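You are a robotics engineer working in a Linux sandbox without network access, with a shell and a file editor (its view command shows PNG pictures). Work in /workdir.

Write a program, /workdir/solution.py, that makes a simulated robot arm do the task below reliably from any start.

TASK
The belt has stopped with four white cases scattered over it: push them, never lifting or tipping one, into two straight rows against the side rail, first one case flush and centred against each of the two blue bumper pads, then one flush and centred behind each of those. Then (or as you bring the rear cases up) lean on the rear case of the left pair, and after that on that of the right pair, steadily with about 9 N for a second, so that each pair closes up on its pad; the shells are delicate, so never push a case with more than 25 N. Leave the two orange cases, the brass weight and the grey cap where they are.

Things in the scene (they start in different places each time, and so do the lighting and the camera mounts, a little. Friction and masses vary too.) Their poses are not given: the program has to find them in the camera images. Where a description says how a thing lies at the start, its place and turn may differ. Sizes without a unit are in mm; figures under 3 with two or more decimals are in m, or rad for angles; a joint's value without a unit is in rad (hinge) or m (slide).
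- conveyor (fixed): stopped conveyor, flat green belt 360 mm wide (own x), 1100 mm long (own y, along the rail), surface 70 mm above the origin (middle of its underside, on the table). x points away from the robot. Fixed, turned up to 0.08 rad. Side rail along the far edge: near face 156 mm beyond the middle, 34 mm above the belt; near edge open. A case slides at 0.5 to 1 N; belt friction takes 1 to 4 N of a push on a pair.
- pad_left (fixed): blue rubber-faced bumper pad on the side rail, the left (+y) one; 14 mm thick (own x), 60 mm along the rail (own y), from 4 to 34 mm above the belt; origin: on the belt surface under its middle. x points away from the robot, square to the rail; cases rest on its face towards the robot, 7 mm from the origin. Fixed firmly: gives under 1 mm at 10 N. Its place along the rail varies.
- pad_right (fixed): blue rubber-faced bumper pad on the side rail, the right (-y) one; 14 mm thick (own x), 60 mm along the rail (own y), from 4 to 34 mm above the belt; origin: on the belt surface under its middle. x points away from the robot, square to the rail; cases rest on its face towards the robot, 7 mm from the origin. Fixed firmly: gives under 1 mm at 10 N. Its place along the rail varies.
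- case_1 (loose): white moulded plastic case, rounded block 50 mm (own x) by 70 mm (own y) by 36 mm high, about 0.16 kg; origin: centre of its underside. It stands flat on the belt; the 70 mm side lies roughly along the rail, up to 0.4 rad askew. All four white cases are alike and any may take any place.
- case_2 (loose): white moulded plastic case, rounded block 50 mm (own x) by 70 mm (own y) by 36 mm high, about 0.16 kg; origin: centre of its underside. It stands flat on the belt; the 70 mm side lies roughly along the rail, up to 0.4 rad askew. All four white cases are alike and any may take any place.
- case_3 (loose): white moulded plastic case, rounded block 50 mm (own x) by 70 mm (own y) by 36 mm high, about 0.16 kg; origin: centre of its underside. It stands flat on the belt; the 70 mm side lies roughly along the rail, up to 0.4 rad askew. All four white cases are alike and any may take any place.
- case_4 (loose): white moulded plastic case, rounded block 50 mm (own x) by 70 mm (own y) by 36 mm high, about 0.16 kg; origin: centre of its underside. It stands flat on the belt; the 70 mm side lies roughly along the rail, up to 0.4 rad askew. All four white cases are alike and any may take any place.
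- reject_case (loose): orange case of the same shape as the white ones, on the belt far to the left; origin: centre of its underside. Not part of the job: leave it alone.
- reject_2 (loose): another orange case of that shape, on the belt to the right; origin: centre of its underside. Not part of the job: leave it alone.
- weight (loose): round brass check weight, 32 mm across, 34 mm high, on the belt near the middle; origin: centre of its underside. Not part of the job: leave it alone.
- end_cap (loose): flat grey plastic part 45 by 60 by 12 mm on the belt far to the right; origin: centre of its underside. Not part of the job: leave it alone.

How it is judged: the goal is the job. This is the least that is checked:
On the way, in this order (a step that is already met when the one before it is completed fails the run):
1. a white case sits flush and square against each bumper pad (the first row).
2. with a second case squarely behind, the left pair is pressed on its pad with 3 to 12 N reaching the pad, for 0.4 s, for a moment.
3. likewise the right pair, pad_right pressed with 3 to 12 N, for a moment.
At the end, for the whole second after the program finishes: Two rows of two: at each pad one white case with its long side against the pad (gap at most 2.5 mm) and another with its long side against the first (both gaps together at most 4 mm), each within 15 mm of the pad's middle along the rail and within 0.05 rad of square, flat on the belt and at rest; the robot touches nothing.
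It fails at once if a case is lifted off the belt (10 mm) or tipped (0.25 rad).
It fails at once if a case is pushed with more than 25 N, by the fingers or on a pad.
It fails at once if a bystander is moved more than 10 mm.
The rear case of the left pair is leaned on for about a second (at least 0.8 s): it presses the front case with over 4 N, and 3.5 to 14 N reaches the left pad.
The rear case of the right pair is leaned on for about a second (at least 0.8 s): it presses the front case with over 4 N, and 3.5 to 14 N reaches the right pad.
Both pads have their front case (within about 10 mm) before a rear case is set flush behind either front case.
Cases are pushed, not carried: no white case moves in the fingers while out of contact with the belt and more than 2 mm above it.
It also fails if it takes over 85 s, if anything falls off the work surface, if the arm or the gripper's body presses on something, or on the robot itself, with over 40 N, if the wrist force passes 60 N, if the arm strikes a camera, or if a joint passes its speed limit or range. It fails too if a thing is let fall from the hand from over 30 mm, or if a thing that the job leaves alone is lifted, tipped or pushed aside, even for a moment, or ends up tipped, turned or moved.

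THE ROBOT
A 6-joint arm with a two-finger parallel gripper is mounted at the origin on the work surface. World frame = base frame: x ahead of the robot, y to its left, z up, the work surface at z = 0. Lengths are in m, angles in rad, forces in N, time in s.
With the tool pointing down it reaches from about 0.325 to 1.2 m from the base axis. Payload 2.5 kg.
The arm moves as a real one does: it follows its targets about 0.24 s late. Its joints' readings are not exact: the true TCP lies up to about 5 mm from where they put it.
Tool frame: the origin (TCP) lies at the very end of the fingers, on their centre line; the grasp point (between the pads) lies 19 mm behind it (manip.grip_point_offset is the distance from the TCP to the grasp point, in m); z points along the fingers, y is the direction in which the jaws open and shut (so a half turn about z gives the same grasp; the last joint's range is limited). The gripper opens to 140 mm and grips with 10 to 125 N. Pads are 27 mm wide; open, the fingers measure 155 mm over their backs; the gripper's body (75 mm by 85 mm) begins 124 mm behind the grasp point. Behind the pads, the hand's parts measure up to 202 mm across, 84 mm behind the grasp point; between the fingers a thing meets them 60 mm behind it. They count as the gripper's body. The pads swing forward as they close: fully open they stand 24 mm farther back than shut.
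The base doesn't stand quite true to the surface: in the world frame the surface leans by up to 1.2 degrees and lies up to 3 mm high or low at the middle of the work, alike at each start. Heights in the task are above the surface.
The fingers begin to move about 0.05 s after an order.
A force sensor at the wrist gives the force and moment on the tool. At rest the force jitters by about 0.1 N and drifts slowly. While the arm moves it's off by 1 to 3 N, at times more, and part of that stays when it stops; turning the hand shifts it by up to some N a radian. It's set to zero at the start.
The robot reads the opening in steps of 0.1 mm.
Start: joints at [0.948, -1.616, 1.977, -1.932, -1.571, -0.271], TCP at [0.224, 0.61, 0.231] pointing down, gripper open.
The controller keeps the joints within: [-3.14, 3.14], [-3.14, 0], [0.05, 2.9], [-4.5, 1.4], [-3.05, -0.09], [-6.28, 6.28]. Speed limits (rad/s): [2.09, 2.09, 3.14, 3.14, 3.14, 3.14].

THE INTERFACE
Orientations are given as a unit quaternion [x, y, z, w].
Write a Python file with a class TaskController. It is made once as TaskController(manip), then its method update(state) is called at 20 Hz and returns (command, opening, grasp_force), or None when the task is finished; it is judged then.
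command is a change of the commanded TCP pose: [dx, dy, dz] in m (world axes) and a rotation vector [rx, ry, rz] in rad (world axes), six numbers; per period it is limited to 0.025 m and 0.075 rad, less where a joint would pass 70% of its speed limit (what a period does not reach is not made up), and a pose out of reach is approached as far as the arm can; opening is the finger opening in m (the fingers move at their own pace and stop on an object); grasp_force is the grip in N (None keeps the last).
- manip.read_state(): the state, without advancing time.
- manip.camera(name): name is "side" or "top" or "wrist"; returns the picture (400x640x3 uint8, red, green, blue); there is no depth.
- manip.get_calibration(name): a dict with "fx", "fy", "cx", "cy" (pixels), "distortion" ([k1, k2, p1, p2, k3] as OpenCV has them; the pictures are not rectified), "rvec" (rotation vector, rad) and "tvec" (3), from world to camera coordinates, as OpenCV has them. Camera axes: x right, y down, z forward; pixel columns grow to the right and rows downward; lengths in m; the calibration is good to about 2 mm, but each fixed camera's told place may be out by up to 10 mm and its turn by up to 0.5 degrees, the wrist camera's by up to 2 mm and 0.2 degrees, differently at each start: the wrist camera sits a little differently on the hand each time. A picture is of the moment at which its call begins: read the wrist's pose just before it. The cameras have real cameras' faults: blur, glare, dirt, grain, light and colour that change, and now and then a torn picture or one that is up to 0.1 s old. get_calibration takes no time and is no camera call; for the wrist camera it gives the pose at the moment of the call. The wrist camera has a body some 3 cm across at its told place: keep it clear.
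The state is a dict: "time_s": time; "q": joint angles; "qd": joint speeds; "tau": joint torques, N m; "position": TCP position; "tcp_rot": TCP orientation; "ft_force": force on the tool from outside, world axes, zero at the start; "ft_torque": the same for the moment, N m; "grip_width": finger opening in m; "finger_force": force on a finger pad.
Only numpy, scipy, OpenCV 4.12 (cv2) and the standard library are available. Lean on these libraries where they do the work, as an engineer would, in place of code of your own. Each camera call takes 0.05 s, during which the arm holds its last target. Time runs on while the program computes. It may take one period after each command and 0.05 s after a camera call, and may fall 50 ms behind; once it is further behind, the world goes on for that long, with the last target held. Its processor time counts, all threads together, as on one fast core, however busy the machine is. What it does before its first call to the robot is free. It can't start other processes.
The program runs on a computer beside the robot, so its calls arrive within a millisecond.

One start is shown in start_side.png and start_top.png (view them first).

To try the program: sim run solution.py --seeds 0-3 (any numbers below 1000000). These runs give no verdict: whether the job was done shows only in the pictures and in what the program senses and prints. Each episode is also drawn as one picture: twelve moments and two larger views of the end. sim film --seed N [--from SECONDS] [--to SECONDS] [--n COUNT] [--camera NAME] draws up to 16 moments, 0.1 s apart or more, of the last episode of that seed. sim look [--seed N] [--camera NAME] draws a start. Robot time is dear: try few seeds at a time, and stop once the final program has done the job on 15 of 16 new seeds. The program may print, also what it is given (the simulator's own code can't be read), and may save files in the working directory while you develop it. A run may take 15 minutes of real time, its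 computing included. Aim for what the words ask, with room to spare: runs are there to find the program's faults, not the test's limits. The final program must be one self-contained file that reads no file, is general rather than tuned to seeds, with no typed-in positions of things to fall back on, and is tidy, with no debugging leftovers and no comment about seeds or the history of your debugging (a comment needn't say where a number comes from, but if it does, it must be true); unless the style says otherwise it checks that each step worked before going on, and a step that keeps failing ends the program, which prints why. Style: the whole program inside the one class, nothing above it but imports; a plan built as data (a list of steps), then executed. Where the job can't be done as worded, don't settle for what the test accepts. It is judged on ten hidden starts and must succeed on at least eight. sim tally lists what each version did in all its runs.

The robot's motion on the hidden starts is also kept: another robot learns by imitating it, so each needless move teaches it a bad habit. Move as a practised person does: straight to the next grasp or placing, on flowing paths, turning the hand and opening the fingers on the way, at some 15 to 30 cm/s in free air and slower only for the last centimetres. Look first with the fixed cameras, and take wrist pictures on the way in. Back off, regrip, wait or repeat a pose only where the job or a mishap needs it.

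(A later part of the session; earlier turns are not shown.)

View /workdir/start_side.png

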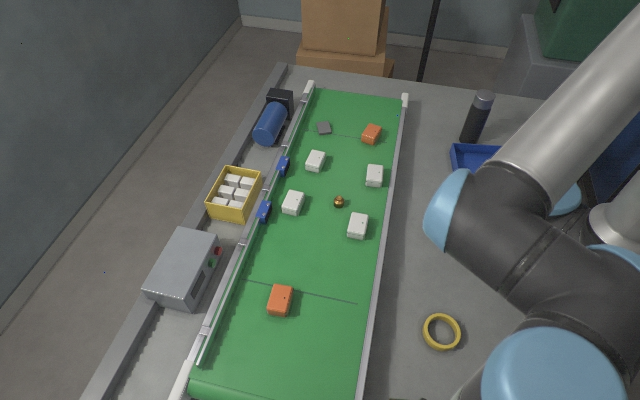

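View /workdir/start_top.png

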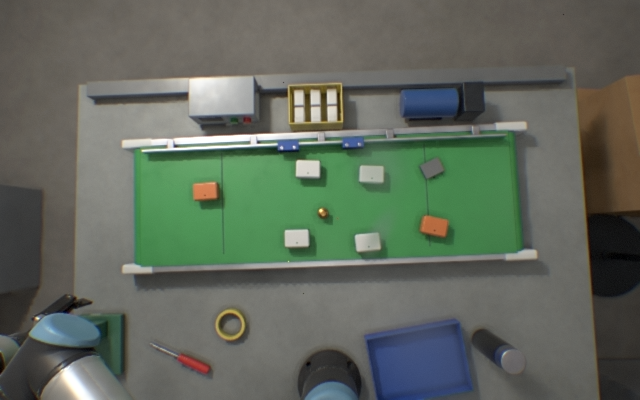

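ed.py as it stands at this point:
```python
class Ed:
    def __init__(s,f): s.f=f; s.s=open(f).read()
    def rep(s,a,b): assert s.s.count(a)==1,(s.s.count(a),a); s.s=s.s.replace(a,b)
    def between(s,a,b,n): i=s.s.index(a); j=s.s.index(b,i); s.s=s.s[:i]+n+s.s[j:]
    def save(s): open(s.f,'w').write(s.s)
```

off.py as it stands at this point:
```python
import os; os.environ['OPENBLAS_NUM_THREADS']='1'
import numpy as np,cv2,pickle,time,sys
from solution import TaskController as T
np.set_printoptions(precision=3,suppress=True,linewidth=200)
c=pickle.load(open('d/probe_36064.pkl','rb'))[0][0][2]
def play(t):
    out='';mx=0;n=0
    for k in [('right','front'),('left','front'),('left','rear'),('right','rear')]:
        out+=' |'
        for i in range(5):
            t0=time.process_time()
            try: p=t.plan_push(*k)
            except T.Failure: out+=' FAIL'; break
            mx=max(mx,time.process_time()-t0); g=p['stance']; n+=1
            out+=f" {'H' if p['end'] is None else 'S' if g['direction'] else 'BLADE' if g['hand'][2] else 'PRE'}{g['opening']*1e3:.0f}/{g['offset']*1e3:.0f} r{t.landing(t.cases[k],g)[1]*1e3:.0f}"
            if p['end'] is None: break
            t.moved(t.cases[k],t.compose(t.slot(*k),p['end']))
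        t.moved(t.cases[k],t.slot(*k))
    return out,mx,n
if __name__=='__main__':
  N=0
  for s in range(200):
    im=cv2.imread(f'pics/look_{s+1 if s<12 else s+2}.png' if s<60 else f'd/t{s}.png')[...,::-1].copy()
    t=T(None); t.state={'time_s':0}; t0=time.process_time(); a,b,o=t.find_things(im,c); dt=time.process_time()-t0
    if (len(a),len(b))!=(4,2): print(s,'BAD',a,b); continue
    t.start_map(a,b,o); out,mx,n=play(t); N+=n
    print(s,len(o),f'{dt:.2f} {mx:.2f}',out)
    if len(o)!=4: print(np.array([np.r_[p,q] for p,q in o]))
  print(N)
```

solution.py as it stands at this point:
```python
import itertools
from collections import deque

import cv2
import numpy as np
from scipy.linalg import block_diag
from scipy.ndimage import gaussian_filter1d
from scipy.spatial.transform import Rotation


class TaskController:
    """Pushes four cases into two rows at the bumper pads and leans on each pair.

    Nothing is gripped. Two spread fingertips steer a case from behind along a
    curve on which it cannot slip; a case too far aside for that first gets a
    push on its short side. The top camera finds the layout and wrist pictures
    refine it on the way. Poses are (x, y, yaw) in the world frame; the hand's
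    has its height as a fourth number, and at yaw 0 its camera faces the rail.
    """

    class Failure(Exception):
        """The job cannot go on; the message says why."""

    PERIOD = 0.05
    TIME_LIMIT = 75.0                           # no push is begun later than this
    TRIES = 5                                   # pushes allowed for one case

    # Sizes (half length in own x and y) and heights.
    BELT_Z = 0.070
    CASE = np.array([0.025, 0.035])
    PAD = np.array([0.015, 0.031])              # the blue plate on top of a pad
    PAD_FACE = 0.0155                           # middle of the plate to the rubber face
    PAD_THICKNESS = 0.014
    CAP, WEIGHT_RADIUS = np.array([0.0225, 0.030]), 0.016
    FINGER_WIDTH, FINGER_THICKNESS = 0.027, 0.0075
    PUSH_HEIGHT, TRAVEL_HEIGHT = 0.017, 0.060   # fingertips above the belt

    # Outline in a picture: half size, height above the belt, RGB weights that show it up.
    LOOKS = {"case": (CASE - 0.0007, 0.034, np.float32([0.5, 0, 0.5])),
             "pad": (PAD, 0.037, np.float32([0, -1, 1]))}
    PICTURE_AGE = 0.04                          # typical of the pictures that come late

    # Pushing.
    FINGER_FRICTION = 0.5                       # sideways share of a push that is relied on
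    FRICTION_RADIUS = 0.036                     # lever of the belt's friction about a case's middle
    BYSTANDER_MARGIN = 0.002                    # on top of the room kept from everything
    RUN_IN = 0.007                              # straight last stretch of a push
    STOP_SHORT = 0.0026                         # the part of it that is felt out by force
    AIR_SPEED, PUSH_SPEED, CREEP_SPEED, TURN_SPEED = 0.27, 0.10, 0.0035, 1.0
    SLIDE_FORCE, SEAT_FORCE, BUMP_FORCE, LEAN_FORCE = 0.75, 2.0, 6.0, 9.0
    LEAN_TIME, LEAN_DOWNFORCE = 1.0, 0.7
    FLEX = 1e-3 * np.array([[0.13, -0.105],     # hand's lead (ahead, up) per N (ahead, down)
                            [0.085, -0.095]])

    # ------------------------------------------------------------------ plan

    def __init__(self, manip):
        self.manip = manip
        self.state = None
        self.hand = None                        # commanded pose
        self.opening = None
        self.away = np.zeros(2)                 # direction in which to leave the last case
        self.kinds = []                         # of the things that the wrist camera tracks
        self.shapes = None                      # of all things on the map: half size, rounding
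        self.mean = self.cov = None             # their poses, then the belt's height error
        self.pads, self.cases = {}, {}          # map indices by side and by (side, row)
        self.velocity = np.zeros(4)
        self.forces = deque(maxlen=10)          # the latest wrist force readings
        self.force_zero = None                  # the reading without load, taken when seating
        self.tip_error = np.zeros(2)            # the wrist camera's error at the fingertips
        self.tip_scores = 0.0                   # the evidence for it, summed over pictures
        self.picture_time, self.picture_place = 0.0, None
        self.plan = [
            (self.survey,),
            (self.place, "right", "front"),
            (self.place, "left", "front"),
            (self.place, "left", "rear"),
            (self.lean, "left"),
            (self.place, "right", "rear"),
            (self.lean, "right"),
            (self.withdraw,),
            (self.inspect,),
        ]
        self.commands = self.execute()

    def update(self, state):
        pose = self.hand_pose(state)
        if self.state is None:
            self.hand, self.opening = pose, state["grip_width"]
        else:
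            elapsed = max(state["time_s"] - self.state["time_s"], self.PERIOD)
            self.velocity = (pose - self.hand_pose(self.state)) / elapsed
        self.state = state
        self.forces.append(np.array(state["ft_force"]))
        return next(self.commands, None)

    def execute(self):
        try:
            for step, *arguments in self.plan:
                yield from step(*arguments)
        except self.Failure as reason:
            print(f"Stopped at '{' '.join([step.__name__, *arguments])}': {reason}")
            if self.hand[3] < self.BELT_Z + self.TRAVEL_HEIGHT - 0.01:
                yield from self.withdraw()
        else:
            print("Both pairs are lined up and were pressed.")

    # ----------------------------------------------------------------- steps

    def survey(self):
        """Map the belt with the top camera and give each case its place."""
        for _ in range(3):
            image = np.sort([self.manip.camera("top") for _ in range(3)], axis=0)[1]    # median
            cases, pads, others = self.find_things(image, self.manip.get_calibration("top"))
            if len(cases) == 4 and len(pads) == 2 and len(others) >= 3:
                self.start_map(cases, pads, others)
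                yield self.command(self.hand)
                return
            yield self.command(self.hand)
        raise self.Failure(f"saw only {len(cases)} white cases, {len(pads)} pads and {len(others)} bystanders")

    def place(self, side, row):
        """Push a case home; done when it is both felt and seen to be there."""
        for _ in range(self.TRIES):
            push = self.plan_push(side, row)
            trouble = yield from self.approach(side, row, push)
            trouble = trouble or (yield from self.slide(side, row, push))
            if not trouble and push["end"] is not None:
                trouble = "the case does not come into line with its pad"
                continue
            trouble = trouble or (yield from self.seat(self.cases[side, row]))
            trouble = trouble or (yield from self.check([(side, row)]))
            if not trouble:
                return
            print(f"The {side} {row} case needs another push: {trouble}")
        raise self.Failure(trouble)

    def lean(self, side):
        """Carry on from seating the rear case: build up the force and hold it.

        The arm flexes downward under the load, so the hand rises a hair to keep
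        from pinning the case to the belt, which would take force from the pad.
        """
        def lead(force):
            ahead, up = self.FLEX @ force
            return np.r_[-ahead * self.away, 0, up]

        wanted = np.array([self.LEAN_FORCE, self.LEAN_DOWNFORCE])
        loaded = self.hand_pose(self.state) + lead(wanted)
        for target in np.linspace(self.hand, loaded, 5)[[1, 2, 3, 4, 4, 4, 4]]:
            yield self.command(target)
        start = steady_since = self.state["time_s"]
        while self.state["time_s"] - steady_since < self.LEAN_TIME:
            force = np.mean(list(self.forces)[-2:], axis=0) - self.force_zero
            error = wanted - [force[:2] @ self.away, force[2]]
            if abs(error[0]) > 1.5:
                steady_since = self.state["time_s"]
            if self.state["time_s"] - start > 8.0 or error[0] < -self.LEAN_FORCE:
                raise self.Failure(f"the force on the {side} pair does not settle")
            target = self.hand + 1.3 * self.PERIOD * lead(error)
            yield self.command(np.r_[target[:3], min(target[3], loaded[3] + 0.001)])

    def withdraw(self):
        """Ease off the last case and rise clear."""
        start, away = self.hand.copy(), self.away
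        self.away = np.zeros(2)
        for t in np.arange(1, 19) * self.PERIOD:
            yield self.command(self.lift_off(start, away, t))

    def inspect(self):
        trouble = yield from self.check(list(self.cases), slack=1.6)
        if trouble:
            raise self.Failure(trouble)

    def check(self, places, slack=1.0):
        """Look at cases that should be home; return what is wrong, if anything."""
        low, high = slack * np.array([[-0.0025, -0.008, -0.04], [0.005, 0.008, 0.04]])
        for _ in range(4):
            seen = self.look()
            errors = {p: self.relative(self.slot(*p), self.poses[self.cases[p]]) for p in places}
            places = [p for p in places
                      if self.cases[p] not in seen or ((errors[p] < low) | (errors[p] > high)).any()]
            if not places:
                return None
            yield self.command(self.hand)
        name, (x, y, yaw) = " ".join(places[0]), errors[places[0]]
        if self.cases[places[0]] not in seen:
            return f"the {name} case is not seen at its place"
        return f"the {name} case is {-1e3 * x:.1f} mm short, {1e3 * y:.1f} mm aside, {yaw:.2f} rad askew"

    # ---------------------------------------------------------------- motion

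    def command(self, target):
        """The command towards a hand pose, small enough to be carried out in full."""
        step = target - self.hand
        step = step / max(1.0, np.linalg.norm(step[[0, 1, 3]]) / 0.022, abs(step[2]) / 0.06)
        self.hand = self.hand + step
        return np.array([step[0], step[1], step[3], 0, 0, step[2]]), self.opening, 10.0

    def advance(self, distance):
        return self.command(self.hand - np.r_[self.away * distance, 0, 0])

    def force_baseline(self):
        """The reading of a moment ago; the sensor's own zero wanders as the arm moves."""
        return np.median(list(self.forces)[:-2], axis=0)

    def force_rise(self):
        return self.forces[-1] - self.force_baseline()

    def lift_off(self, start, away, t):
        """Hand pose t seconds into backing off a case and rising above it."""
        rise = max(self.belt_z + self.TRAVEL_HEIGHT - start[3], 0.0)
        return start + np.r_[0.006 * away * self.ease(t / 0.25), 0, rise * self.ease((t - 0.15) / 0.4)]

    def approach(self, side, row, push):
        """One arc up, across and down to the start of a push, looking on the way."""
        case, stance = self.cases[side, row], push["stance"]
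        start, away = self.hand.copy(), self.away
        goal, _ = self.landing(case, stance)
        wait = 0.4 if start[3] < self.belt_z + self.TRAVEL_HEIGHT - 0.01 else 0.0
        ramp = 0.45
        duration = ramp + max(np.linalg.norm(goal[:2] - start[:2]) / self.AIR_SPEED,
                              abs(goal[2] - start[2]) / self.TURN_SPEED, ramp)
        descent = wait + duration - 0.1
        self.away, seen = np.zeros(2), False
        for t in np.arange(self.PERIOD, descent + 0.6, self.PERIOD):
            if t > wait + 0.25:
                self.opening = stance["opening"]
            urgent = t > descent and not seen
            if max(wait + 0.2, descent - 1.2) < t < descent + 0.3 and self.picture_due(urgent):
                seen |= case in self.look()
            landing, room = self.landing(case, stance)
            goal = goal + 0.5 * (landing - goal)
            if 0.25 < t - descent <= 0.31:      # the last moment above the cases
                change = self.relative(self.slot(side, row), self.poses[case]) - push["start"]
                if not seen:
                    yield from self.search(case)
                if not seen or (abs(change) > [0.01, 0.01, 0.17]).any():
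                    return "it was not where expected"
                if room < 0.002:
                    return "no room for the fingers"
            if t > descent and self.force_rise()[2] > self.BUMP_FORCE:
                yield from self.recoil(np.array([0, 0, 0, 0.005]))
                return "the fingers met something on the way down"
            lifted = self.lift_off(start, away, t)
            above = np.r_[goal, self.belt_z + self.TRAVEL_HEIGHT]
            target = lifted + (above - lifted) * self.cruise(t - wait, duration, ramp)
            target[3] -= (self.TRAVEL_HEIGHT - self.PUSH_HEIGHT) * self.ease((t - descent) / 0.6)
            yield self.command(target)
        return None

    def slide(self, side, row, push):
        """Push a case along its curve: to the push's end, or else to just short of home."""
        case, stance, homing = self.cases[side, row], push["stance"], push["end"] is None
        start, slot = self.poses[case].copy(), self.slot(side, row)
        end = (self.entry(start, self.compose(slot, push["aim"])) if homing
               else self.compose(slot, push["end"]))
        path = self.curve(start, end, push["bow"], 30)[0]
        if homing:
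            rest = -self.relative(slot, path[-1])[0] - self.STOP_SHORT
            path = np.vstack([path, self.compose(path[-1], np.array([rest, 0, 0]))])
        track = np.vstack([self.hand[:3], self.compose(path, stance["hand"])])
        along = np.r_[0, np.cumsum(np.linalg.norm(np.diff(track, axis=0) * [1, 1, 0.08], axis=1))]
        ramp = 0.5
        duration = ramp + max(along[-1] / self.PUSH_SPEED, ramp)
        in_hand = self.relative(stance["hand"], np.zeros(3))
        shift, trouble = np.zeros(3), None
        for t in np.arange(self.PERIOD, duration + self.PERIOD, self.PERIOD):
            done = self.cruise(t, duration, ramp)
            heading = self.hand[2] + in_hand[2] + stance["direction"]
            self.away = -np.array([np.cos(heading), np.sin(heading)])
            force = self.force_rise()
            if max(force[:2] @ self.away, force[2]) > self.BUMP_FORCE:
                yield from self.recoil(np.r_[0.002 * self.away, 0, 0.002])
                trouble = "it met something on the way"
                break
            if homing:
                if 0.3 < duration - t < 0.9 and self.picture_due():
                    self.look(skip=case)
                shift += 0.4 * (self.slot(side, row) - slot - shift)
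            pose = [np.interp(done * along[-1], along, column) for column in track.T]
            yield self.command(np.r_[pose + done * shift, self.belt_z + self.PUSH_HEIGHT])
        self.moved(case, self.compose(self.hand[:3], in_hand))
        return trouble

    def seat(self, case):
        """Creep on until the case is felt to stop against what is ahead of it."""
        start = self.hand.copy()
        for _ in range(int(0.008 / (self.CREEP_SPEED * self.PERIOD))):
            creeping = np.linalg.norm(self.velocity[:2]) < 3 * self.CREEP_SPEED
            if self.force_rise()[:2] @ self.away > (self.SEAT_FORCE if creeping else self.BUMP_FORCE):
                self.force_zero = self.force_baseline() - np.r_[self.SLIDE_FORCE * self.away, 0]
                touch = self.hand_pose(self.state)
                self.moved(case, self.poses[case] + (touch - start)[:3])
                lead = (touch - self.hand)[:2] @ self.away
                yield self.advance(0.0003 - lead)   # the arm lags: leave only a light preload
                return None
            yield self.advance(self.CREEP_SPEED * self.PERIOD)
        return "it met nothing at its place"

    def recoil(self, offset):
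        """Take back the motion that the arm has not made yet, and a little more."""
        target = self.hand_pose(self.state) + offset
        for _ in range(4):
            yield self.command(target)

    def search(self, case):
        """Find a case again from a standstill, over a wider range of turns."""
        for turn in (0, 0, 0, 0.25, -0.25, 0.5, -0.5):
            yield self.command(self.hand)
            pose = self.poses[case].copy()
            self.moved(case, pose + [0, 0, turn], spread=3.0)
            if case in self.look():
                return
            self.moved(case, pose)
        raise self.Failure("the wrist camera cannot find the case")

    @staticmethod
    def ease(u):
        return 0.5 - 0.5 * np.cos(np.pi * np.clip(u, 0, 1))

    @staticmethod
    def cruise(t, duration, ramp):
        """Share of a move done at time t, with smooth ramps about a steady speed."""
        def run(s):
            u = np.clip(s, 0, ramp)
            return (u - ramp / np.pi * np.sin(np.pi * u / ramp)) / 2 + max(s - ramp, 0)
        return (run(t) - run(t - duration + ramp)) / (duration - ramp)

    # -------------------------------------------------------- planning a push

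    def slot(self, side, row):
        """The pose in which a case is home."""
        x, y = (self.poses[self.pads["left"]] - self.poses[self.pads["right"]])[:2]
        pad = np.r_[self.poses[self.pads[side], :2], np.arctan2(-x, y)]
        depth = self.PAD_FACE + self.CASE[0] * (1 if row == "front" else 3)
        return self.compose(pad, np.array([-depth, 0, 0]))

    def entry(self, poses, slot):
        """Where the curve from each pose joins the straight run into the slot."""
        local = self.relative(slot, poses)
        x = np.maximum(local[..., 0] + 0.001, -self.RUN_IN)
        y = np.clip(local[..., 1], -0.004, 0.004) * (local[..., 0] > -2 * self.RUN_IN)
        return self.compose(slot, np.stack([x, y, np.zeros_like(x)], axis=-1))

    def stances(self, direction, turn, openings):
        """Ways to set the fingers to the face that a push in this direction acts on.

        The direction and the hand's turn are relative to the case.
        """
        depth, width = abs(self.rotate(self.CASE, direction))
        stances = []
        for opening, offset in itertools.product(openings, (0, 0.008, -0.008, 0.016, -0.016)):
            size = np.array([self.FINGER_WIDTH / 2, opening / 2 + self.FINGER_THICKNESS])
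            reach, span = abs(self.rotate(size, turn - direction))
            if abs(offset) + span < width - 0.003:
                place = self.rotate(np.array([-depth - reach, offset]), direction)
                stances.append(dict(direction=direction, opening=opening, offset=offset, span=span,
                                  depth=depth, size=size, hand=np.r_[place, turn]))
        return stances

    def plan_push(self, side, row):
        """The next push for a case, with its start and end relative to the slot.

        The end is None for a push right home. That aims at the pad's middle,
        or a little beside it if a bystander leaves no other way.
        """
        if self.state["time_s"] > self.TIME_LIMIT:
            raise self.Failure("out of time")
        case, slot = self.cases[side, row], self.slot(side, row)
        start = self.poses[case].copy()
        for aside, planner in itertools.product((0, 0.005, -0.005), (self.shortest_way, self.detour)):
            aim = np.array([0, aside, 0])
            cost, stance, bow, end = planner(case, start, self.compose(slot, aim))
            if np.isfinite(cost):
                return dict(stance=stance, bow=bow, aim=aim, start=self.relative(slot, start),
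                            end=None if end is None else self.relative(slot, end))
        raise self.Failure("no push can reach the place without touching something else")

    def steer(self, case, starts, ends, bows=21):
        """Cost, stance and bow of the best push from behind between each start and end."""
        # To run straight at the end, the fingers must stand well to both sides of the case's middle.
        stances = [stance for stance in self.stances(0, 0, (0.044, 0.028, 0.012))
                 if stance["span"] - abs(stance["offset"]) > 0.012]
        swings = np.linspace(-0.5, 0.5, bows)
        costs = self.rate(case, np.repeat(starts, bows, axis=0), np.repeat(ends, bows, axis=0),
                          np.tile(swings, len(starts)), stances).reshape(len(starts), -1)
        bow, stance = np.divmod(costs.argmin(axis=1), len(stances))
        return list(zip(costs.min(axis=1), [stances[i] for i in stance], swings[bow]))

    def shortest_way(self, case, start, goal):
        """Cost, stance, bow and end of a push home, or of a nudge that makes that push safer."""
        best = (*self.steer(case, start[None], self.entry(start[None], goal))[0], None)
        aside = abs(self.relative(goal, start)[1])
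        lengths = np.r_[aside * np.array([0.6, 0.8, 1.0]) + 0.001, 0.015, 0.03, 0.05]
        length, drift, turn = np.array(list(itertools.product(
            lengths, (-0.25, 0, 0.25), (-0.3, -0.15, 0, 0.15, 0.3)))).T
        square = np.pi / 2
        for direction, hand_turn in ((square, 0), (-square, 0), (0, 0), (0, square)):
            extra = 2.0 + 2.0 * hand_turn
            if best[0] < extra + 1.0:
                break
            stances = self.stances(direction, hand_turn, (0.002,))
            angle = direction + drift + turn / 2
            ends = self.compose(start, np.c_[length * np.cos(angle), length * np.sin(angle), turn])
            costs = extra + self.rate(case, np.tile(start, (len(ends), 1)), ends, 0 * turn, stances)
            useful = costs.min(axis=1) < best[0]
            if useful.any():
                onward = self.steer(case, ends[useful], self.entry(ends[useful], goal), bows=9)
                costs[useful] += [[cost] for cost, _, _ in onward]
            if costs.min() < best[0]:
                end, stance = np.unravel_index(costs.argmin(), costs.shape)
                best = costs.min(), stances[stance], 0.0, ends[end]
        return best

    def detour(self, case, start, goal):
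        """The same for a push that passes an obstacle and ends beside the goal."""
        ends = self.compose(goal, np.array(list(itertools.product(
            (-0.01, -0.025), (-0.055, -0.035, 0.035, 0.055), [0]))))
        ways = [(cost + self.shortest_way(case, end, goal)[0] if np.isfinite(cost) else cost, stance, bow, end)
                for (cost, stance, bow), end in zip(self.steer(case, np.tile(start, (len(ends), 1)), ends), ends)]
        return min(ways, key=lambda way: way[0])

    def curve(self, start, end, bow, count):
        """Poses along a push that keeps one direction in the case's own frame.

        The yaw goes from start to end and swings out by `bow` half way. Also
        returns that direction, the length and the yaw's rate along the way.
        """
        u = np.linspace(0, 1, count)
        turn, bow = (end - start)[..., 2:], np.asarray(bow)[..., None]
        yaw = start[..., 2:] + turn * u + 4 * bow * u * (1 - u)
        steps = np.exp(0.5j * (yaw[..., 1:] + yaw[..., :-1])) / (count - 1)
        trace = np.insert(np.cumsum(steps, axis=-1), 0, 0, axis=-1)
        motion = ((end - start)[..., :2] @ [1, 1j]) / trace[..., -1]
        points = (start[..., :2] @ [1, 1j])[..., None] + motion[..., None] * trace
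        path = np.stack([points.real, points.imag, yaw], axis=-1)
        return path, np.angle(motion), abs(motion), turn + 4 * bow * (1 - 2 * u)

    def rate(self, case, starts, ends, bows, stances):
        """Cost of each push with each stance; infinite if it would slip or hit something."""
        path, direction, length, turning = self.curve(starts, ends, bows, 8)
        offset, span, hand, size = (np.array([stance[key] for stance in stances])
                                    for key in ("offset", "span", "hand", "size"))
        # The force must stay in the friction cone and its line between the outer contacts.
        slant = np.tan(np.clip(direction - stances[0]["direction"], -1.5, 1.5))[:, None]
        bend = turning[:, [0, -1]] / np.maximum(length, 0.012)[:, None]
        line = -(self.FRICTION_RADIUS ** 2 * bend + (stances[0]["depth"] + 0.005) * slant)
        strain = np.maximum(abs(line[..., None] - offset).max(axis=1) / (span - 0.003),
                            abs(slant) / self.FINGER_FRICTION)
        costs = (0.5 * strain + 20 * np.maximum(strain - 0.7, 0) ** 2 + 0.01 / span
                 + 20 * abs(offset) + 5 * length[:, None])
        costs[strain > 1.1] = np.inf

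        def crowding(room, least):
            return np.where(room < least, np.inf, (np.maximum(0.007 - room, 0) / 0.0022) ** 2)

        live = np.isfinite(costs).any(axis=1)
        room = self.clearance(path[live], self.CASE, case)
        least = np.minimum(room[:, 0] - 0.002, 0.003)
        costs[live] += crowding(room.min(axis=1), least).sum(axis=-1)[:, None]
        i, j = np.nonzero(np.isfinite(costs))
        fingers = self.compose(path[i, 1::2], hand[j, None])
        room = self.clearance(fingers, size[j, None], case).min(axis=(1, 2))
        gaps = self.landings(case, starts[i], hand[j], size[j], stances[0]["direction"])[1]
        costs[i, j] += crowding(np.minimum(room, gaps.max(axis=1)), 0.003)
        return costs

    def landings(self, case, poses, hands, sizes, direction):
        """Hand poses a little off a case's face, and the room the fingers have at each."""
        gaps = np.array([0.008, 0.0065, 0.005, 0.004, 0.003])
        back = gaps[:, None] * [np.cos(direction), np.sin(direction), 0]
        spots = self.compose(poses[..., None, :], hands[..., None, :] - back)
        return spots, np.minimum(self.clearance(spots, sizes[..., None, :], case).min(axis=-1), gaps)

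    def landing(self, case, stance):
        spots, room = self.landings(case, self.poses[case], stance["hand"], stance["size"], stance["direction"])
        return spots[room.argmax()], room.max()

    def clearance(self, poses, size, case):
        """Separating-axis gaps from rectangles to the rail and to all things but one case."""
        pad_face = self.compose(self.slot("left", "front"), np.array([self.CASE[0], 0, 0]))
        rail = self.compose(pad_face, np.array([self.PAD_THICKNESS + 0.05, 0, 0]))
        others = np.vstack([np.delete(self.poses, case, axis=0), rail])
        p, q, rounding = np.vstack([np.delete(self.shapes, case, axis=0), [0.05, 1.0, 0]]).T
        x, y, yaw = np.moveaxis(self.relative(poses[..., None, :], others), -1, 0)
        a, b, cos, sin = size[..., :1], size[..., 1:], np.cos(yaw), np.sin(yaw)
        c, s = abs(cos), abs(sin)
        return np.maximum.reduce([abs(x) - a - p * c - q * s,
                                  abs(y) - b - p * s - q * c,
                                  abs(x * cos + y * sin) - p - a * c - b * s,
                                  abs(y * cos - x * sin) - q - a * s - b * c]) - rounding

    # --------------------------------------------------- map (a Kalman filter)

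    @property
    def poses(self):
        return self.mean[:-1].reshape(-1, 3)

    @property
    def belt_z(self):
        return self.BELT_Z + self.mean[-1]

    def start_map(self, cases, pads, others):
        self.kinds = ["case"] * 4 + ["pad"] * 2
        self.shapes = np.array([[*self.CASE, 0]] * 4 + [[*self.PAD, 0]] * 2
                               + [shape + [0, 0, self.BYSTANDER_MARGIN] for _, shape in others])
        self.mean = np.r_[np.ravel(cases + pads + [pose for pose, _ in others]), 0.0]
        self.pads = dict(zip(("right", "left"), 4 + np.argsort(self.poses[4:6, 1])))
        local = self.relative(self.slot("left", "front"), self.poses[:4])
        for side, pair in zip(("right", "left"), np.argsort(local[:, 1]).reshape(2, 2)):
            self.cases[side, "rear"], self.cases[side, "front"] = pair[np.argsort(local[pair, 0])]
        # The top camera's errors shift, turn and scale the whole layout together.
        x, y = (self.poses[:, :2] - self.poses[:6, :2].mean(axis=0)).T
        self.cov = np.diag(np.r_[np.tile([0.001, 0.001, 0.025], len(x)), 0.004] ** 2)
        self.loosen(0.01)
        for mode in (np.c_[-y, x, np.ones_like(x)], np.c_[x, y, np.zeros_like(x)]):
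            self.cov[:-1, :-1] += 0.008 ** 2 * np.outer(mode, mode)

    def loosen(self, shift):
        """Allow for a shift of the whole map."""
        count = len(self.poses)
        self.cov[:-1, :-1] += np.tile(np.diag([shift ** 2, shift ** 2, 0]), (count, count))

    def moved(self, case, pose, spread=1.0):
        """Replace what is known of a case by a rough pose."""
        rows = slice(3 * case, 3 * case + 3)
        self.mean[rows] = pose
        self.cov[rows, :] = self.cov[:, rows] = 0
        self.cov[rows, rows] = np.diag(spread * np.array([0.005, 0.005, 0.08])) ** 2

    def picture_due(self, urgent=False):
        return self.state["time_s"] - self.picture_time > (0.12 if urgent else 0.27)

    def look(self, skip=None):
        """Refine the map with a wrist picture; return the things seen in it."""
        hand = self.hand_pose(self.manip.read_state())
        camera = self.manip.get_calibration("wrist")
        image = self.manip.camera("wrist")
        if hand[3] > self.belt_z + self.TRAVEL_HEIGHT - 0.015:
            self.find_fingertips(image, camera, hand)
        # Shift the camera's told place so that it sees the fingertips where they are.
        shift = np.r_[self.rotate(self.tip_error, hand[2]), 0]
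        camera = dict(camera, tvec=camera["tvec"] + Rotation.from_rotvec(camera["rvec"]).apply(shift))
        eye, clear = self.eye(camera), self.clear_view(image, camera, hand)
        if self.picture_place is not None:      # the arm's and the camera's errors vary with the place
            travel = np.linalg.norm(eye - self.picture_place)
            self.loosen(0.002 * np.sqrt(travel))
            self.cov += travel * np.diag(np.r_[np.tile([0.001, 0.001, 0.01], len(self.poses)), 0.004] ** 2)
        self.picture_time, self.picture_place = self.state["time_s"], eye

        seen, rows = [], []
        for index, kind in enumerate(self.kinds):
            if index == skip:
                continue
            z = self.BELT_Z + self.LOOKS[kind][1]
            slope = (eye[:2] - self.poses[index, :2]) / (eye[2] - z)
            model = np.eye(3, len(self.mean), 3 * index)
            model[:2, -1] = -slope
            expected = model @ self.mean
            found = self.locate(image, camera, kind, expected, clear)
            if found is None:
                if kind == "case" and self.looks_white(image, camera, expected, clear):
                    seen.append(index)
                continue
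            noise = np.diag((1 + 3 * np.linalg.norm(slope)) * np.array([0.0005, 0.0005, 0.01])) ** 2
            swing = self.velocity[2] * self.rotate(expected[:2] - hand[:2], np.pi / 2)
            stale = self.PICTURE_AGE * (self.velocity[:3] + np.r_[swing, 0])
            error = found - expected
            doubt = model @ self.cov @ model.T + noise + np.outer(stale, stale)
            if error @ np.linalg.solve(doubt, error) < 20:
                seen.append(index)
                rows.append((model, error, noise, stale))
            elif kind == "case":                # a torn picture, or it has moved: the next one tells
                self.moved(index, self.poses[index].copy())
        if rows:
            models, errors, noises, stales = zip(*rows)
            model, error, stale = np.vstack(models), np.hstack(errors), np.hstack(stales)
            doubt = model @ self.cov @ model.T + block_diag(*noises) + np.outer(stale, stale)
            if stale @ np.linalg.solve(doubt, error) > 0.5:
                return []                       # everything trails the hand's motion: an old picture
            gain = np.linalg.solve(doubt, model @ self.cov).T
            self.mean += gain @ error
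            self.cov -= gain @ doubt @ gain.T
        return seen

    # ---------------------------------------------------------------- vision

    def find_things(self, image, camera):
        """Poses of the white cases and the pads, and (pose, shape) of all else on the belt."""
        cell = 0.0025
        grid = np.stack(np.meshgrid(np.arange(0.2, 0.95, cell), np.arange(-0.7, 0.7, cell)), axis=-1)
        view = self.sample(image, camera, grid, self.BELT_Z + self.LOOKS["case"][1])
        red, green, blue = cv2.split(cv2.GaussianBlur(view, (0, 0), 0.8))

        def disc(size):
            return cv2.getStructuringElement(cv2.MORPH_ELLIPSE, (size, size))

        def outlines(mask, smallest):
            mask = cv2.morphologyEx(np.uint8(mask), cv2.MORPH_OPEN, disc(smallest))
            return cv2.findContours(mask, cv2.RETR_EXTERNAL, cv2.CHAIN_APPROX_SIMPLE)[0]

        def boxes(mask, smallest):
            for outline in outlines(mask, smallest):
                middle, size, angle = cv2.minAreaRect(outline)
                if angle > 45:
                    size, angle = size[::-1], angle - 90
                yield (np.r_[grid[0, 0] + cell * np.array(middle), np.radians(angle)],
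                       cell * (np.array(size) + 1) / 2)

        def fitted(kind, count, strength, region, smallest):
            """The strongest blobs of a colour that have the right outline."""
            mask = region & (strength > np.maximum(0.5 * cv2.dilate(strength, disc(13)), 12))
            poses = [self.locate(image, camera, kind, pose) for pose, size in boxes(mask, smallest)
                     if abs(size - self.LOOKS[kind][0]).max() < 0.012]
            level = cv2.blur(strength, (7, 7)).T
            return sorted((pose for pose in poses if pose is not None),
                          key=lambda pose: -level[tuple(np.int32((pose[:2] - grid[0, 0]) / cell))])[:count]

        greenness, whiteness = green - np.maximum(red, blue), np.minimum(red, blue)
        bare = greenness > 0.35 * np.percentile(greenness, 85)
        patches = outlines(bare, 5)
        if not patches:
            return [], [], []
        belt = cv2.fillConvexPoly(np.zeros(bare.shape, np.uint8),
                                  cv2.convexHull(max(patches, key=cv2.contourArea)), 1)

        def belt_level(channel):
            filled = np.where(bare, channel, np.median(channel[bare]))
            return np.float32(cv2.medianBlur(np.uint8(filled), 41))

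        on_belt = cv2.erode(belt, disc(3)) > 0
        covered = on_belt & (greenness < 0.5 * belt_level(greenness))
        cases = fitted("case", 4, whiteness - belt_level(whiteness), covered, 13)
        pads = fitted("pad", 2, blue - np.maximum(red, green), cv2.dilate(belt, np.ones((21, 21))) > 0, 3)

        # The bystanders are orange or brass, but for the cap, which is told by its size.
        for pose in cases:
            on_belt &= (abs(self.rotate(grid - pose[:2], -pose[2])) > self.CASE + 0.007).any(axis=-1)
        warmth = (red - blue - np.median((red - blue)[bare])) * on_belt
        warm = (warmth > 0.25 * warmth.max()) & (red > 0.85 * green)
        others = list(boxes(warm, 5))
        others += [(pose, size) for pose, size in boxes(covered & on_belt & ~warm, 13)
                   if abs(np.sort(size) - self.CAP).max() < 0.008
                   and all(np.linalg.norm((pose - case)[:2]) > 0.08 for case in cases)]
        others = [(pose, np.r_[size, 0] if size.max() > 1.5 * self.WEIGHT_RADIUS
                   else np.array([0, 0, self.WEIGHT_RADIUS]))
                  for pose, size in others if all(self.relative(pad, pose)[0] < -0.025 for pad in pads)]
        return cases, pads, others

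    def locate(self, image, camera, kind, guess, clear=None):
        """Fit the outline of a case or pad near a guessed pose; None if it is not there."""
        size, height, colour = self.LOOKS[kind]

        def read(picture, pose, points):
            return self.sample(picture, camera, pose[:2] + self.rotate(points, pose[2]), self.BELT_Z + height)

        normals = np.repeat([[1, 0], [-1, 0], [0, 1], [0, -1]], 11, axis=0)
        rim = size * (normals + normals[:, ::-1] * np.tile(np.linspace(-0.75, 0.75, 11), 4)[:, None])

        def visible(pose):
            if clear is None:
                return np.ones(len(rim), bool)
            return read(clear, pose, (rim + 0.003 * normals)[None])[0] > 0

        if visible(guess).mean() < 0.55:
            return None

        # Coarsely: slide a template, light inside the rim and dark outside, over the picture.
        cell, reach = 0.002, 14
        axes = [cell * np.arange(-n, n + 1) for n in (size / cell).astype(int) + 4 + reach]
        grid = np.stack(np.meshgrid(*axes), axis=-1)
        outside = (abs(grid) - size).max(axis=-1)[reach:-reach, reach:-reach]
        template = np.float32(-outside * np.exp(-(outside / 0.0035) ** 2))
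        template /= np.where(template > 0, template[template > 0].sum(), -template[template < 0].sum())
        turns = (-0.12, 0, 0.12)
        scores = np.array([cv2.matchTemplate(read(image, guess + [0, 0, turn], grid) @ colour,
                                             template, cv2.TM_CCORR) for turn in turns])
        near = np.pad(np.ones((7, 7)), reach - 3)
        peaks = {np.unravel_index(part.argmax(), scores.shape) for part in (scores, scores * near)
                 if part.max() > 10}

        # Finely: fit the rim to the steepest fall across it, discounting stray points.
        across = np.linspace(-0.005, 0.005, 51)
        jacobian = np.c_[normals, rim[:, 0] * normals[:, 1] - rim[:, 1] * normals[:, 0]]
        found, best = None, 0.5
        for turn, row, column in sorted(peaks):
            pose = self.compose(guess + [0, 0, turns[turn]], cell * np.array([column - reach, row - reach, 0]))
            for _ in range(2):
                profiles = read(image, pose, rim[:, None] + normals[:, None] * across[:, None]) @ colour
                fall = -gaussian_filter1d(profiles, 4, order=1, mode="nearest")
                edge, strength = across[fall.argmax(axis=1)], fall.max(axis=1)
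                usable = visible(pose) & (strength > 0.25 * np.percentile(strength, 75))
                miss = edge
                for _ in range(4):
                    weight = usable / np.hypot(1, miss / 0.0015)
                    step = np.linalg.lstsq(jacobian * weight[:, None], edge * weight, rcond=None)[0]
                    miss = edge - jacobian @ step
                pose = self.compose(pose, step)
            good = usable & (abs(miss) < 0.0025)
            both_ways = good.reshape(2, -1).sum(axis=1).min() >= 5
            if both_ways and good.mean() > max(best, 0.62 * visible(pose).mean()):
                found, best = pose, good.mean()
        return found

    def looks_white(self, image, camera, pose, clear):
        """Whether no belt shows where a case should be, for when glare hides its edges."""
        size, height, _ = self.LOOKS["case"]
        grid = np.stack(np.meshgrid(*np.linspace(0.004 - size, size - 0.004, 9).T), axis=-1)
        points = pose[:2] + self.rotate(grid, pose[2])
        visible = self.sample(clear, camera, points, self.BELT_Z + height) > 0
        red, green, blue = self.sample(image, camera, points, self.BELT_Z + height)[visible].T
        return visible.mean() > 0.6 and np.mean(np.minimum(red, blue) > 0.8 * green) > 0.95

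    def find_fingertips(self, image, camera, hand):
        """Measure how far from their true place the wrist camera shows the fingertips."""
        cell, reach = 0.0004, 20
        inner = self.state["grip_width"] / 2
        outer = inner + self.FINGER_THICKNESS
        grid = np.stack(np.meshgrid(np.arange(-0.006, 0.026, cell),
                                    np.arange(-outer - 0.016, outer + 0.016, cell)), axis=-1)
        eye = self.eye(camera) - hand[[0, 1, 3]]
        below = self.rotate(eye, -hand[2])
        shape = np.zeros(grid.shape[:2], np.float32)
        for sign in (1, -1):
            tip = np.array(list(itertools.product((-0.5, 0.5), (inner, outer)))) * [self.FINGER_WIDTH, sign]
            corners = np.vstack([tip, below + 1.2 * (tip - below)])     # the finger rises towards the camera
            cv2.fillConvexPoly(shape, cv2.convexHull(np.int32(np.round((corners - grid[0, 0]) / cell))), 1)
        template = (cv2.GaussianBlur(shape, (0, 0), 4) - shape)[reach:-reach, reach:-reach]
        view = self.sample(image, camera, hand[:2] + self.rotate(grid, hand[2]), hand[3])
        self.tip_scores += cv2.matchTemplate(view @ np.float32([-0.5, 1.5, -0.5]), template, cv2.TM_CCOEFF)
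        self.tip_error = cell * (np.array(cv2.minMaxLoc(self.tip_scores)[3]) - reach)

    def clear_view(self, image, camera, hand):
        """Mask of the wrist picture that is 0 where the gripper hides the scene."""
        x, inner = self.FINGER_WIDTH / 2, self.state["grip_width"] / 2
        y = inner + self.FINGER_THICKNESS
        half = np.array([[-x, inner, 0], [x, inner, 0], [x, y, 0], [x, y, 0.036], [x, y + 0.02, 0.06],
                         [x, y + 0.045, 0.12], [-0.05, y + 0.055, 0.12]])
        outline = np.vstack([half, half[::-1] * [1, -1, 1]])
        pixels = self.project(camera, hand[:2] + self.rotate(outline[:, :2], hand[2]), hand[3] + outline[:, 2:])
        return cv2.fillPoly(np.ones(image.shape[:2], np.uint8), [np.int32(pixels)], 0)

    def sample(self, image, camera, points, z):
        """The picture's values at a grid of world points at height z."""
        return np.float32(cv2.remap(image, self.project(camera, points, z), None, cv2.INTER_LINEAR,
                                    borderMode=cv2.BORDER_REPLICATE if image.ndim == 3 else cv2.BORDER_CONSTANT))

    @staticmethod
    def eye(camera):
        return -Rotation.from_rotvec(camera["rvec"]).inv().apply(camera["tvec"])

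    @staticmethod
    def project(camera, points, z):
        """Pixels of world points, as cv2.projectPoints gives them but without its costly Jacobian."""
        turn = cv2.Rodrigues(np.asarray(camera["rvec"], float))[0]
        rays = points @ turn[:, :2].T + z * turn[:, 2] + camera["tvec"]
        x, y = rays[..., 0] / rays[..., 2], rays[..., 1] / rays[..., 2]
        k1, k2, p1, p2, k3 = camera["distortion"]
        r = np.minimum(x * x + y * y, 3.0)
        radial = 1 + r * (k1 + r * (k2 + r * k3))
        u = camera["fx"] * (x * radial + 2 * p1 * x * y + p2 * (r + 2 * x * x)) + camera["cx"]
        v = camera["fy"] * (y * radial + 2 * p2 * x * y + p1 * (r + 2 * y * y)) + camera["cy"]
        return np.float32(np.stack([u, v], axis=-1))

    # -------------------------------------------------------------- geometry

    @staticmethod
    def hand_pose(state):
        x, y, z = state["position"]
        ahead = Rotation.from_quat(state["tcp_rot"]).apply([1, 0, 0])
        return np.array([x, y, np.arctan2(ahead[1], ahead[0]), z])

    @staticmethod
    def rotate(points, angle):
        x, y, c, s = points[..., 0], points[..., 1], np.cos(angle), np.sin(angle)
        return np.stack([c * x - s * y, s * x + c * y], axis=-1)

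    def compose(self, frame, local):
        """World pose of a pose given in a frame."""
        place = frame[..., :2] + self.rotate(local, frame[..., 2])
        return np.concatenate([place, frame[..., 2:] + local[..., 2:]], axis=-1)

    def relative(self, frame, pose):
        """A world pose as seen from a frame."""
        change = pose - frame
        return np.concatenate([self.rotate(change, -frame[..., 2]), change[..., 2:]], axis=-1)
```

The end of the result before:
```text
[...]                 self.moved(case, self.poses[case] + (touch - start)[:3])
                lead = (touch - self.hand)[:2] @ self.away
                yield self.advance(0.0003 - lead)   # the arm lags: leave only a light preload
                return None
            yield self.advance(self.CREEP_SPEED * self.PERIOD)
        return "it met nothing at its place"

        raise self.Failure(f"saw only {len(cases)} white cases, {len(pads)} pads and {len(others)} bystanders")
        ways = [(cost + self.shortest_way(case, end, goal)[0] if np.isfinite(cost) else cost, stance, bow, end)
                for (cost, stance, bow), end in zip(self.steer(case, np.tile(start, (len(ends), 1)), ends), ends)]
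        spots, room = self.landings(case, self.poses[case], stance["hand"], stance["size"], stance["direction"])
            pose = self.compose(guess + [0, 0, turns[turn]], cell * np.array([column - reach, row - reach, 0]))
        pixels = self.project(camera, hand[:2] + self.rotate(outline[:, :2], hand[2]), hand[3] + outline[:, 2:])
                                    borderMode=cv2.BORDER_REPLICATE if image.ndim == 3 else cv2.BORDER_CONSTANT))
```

```bash
cd /workdir; python3 - <<'E'
from ed import Ed
e=Ed('solution.py')
e.rep('saw only {len(cases)} white cases, {len(pads)} pads and {len(others)} bystanders','saw only {len(cases)} cases, {len(pads)} pads and {len(others)} bystanders')
e.rep('''        for target in np.linspace(self.hand, loaded, 5)[[1, 2, 3, 4, 4, 4, 4]]:
            yield self.command(target)
''','''        seated = self.hand.copy()
        for t in np.arange(1, 8) * self.PERIOD:     # ramp up, then let the arm catch up
            yield self.command(seated + (loaded - seated) * min(t / 0.2, 1.0))
''')
e.between("        ways = [(cost","        return min(ways",'''        firsts = self.steer(case, np.tile(start, (len(ends), 1)), ends)
        ways = []
        for (cost, stance, bow), end in zip(firsts, ends):
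            if np.isfinite(cost):
                cost += self.shortest_way(case, end, goal)[0]
            ways.append((cost, stance, bow, end))
''')
e.rep('''self.landings(case, self.poses[case], stance["hand"], stance["size"], stance["direction"])''','''self.landings(case, self.poses[case],
                                    stance["hand"], stance["size"], stance["direction"])''')
e.rep('''            pose = self.compose(guess + [0, 0, turns[turn]], cell * np.array([column - reach, row - reach, 0]))
''','''            shift = cell * np.array([column - reach, row - reach, 0])
            pose = self.compose(guess + [0, 0, turns[turn]], shift)
''')
e.rep('''        pixels = self.project(camera, hand[:2] + self.rotate(outline[:, :2], hand[2]), hand[3] + outline[:, 2:])
''','''        pixels = self.project(camera, hand[:2] + self.rotate(outline, hand[2]), hand[3] + outline[:, 2:])
''')
e.between("        return np.float32(cv2.remap","    @staticmethod\n    def eye",'''        border = cv2.BORDER_REPLICATE if image.ndim == 3 else cv2.BORDER_CONSTANT
        pixels = self.project(camera, points, z)
        return np.float32(cv2.remap(image, pixels, None, cv2.INTER_LINEAR, borderMode=border))

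''')
e.rep("curve on which it cannot slip;","curve on which it hardly slips;")
e.save()
E
python3 off.py | tail -1; sim run solution.py --seeds 1000-1007
```

```text
974
seed 1000: ran (32.31 s, 0.06 s of it while the program computed)
  peaks (forces smoothed over 0.04 s; joint_speed as a share of its limit): {'wrist_N': 13.62, 'joint_speed': 0.25}
  printed:
    Both pairs are lined up and were pressed.
seed 1001: ran (2.07 s, 0.17 s of it while the program computed)
  peaks (forces smoothed over 0.04 s; joint_speed as a share of its limit): {'wrist_N': 0.03, 'joint_speed': 0.0}
  printed:
    Stopped at 'survey': saw only 3 cases, 2 pads and 4 bystanders
seed 1002: ran (31.37 s, 0.07 s of it while the program computed)
  peaks (forces smoothed over 0.04 s; joint_speed as a share of its limit): {'wrist_N': 13.78, 'joint_speed': 0.3}
  printed:
    Both pairs are lined up and were pressed.
seed 1003: ran (31.58 s, 0.08 s of it while the program computed)
  peaks (forces smoothed over 0.04 s; joint_speed as a share of its limit): {'wrist_N': 28.22, 'joint_speed': 0.29}
  printed:
    The left rear case needs another push: the left rear case is 5.6 mm short, 2.6 mm aside, 0.01 rad askew
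    The left rear case needs another push: it met something on the way
    The left rear case needs another push: it met something on the way
    The left rear case needs another push: it met something on the way
    Stopped at 'place left rear': it met something on the way
seed 1004: ran (31.78 s, 0.08 s of it while the program computed)
  peaks (forces smoothed over 0.04 s; joint_speed as a share of its limit): {'wrist_N': 13.27, 'joint_speed': 0.4}
  printed:
    Both pairs are lined up and were pressed.
seed 1005: ran (29.12 s, 0.07 s of it while the program computed)
  peaks (forces smoothed over 0.04 s; joint_speed as a share of its limit): {'wrist_N': 13.73, 'joint_speed': 0.34}
  printed:
    Both pairs are lined up and were pressed.
seed 1006: ran (34.5 s, 0.1 s of it while the program computed)
  peaks (forces smoothed over 0.04 s; joint_speed as a share of its limit): {'wrist_N': 13.62, 'joint_speed': 0.31}
  printed:
    Both pairs are lined up and were pressed.
seed 1007: ran (33.51 s, 0.06 s of it while the program computed)
  peaks (forces smoothed over 0.04 s; joint_speed as a share of its limit): {'wrist_N': 13.76, 'joint_speed': 0.37}
  printed:
    Both pairs are lined up and were pressed.
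seed 1000 drawn, picture: /workdir/pics/film_23_1000.png
seed 1001 drawn, picture: /workdir/pics/film_23_1001.png
seed 1002 drawn, picture: /workdir/pics/film_23_1002.png
seed 1003 drawn, picture: /workdir/pics/film_23_1003.png
seed 1004 drawn, picture: /workdir/pics/film_23_1004.png
seed 1005 drawn, picture: /workdir/pics/film_23_1005.png
seed 1006 drawn, picture: /workdir/pics/film_23_1006.png
seed 1007 drawn, picture: /workdir/pics/film_23_1007.png
8 run
```

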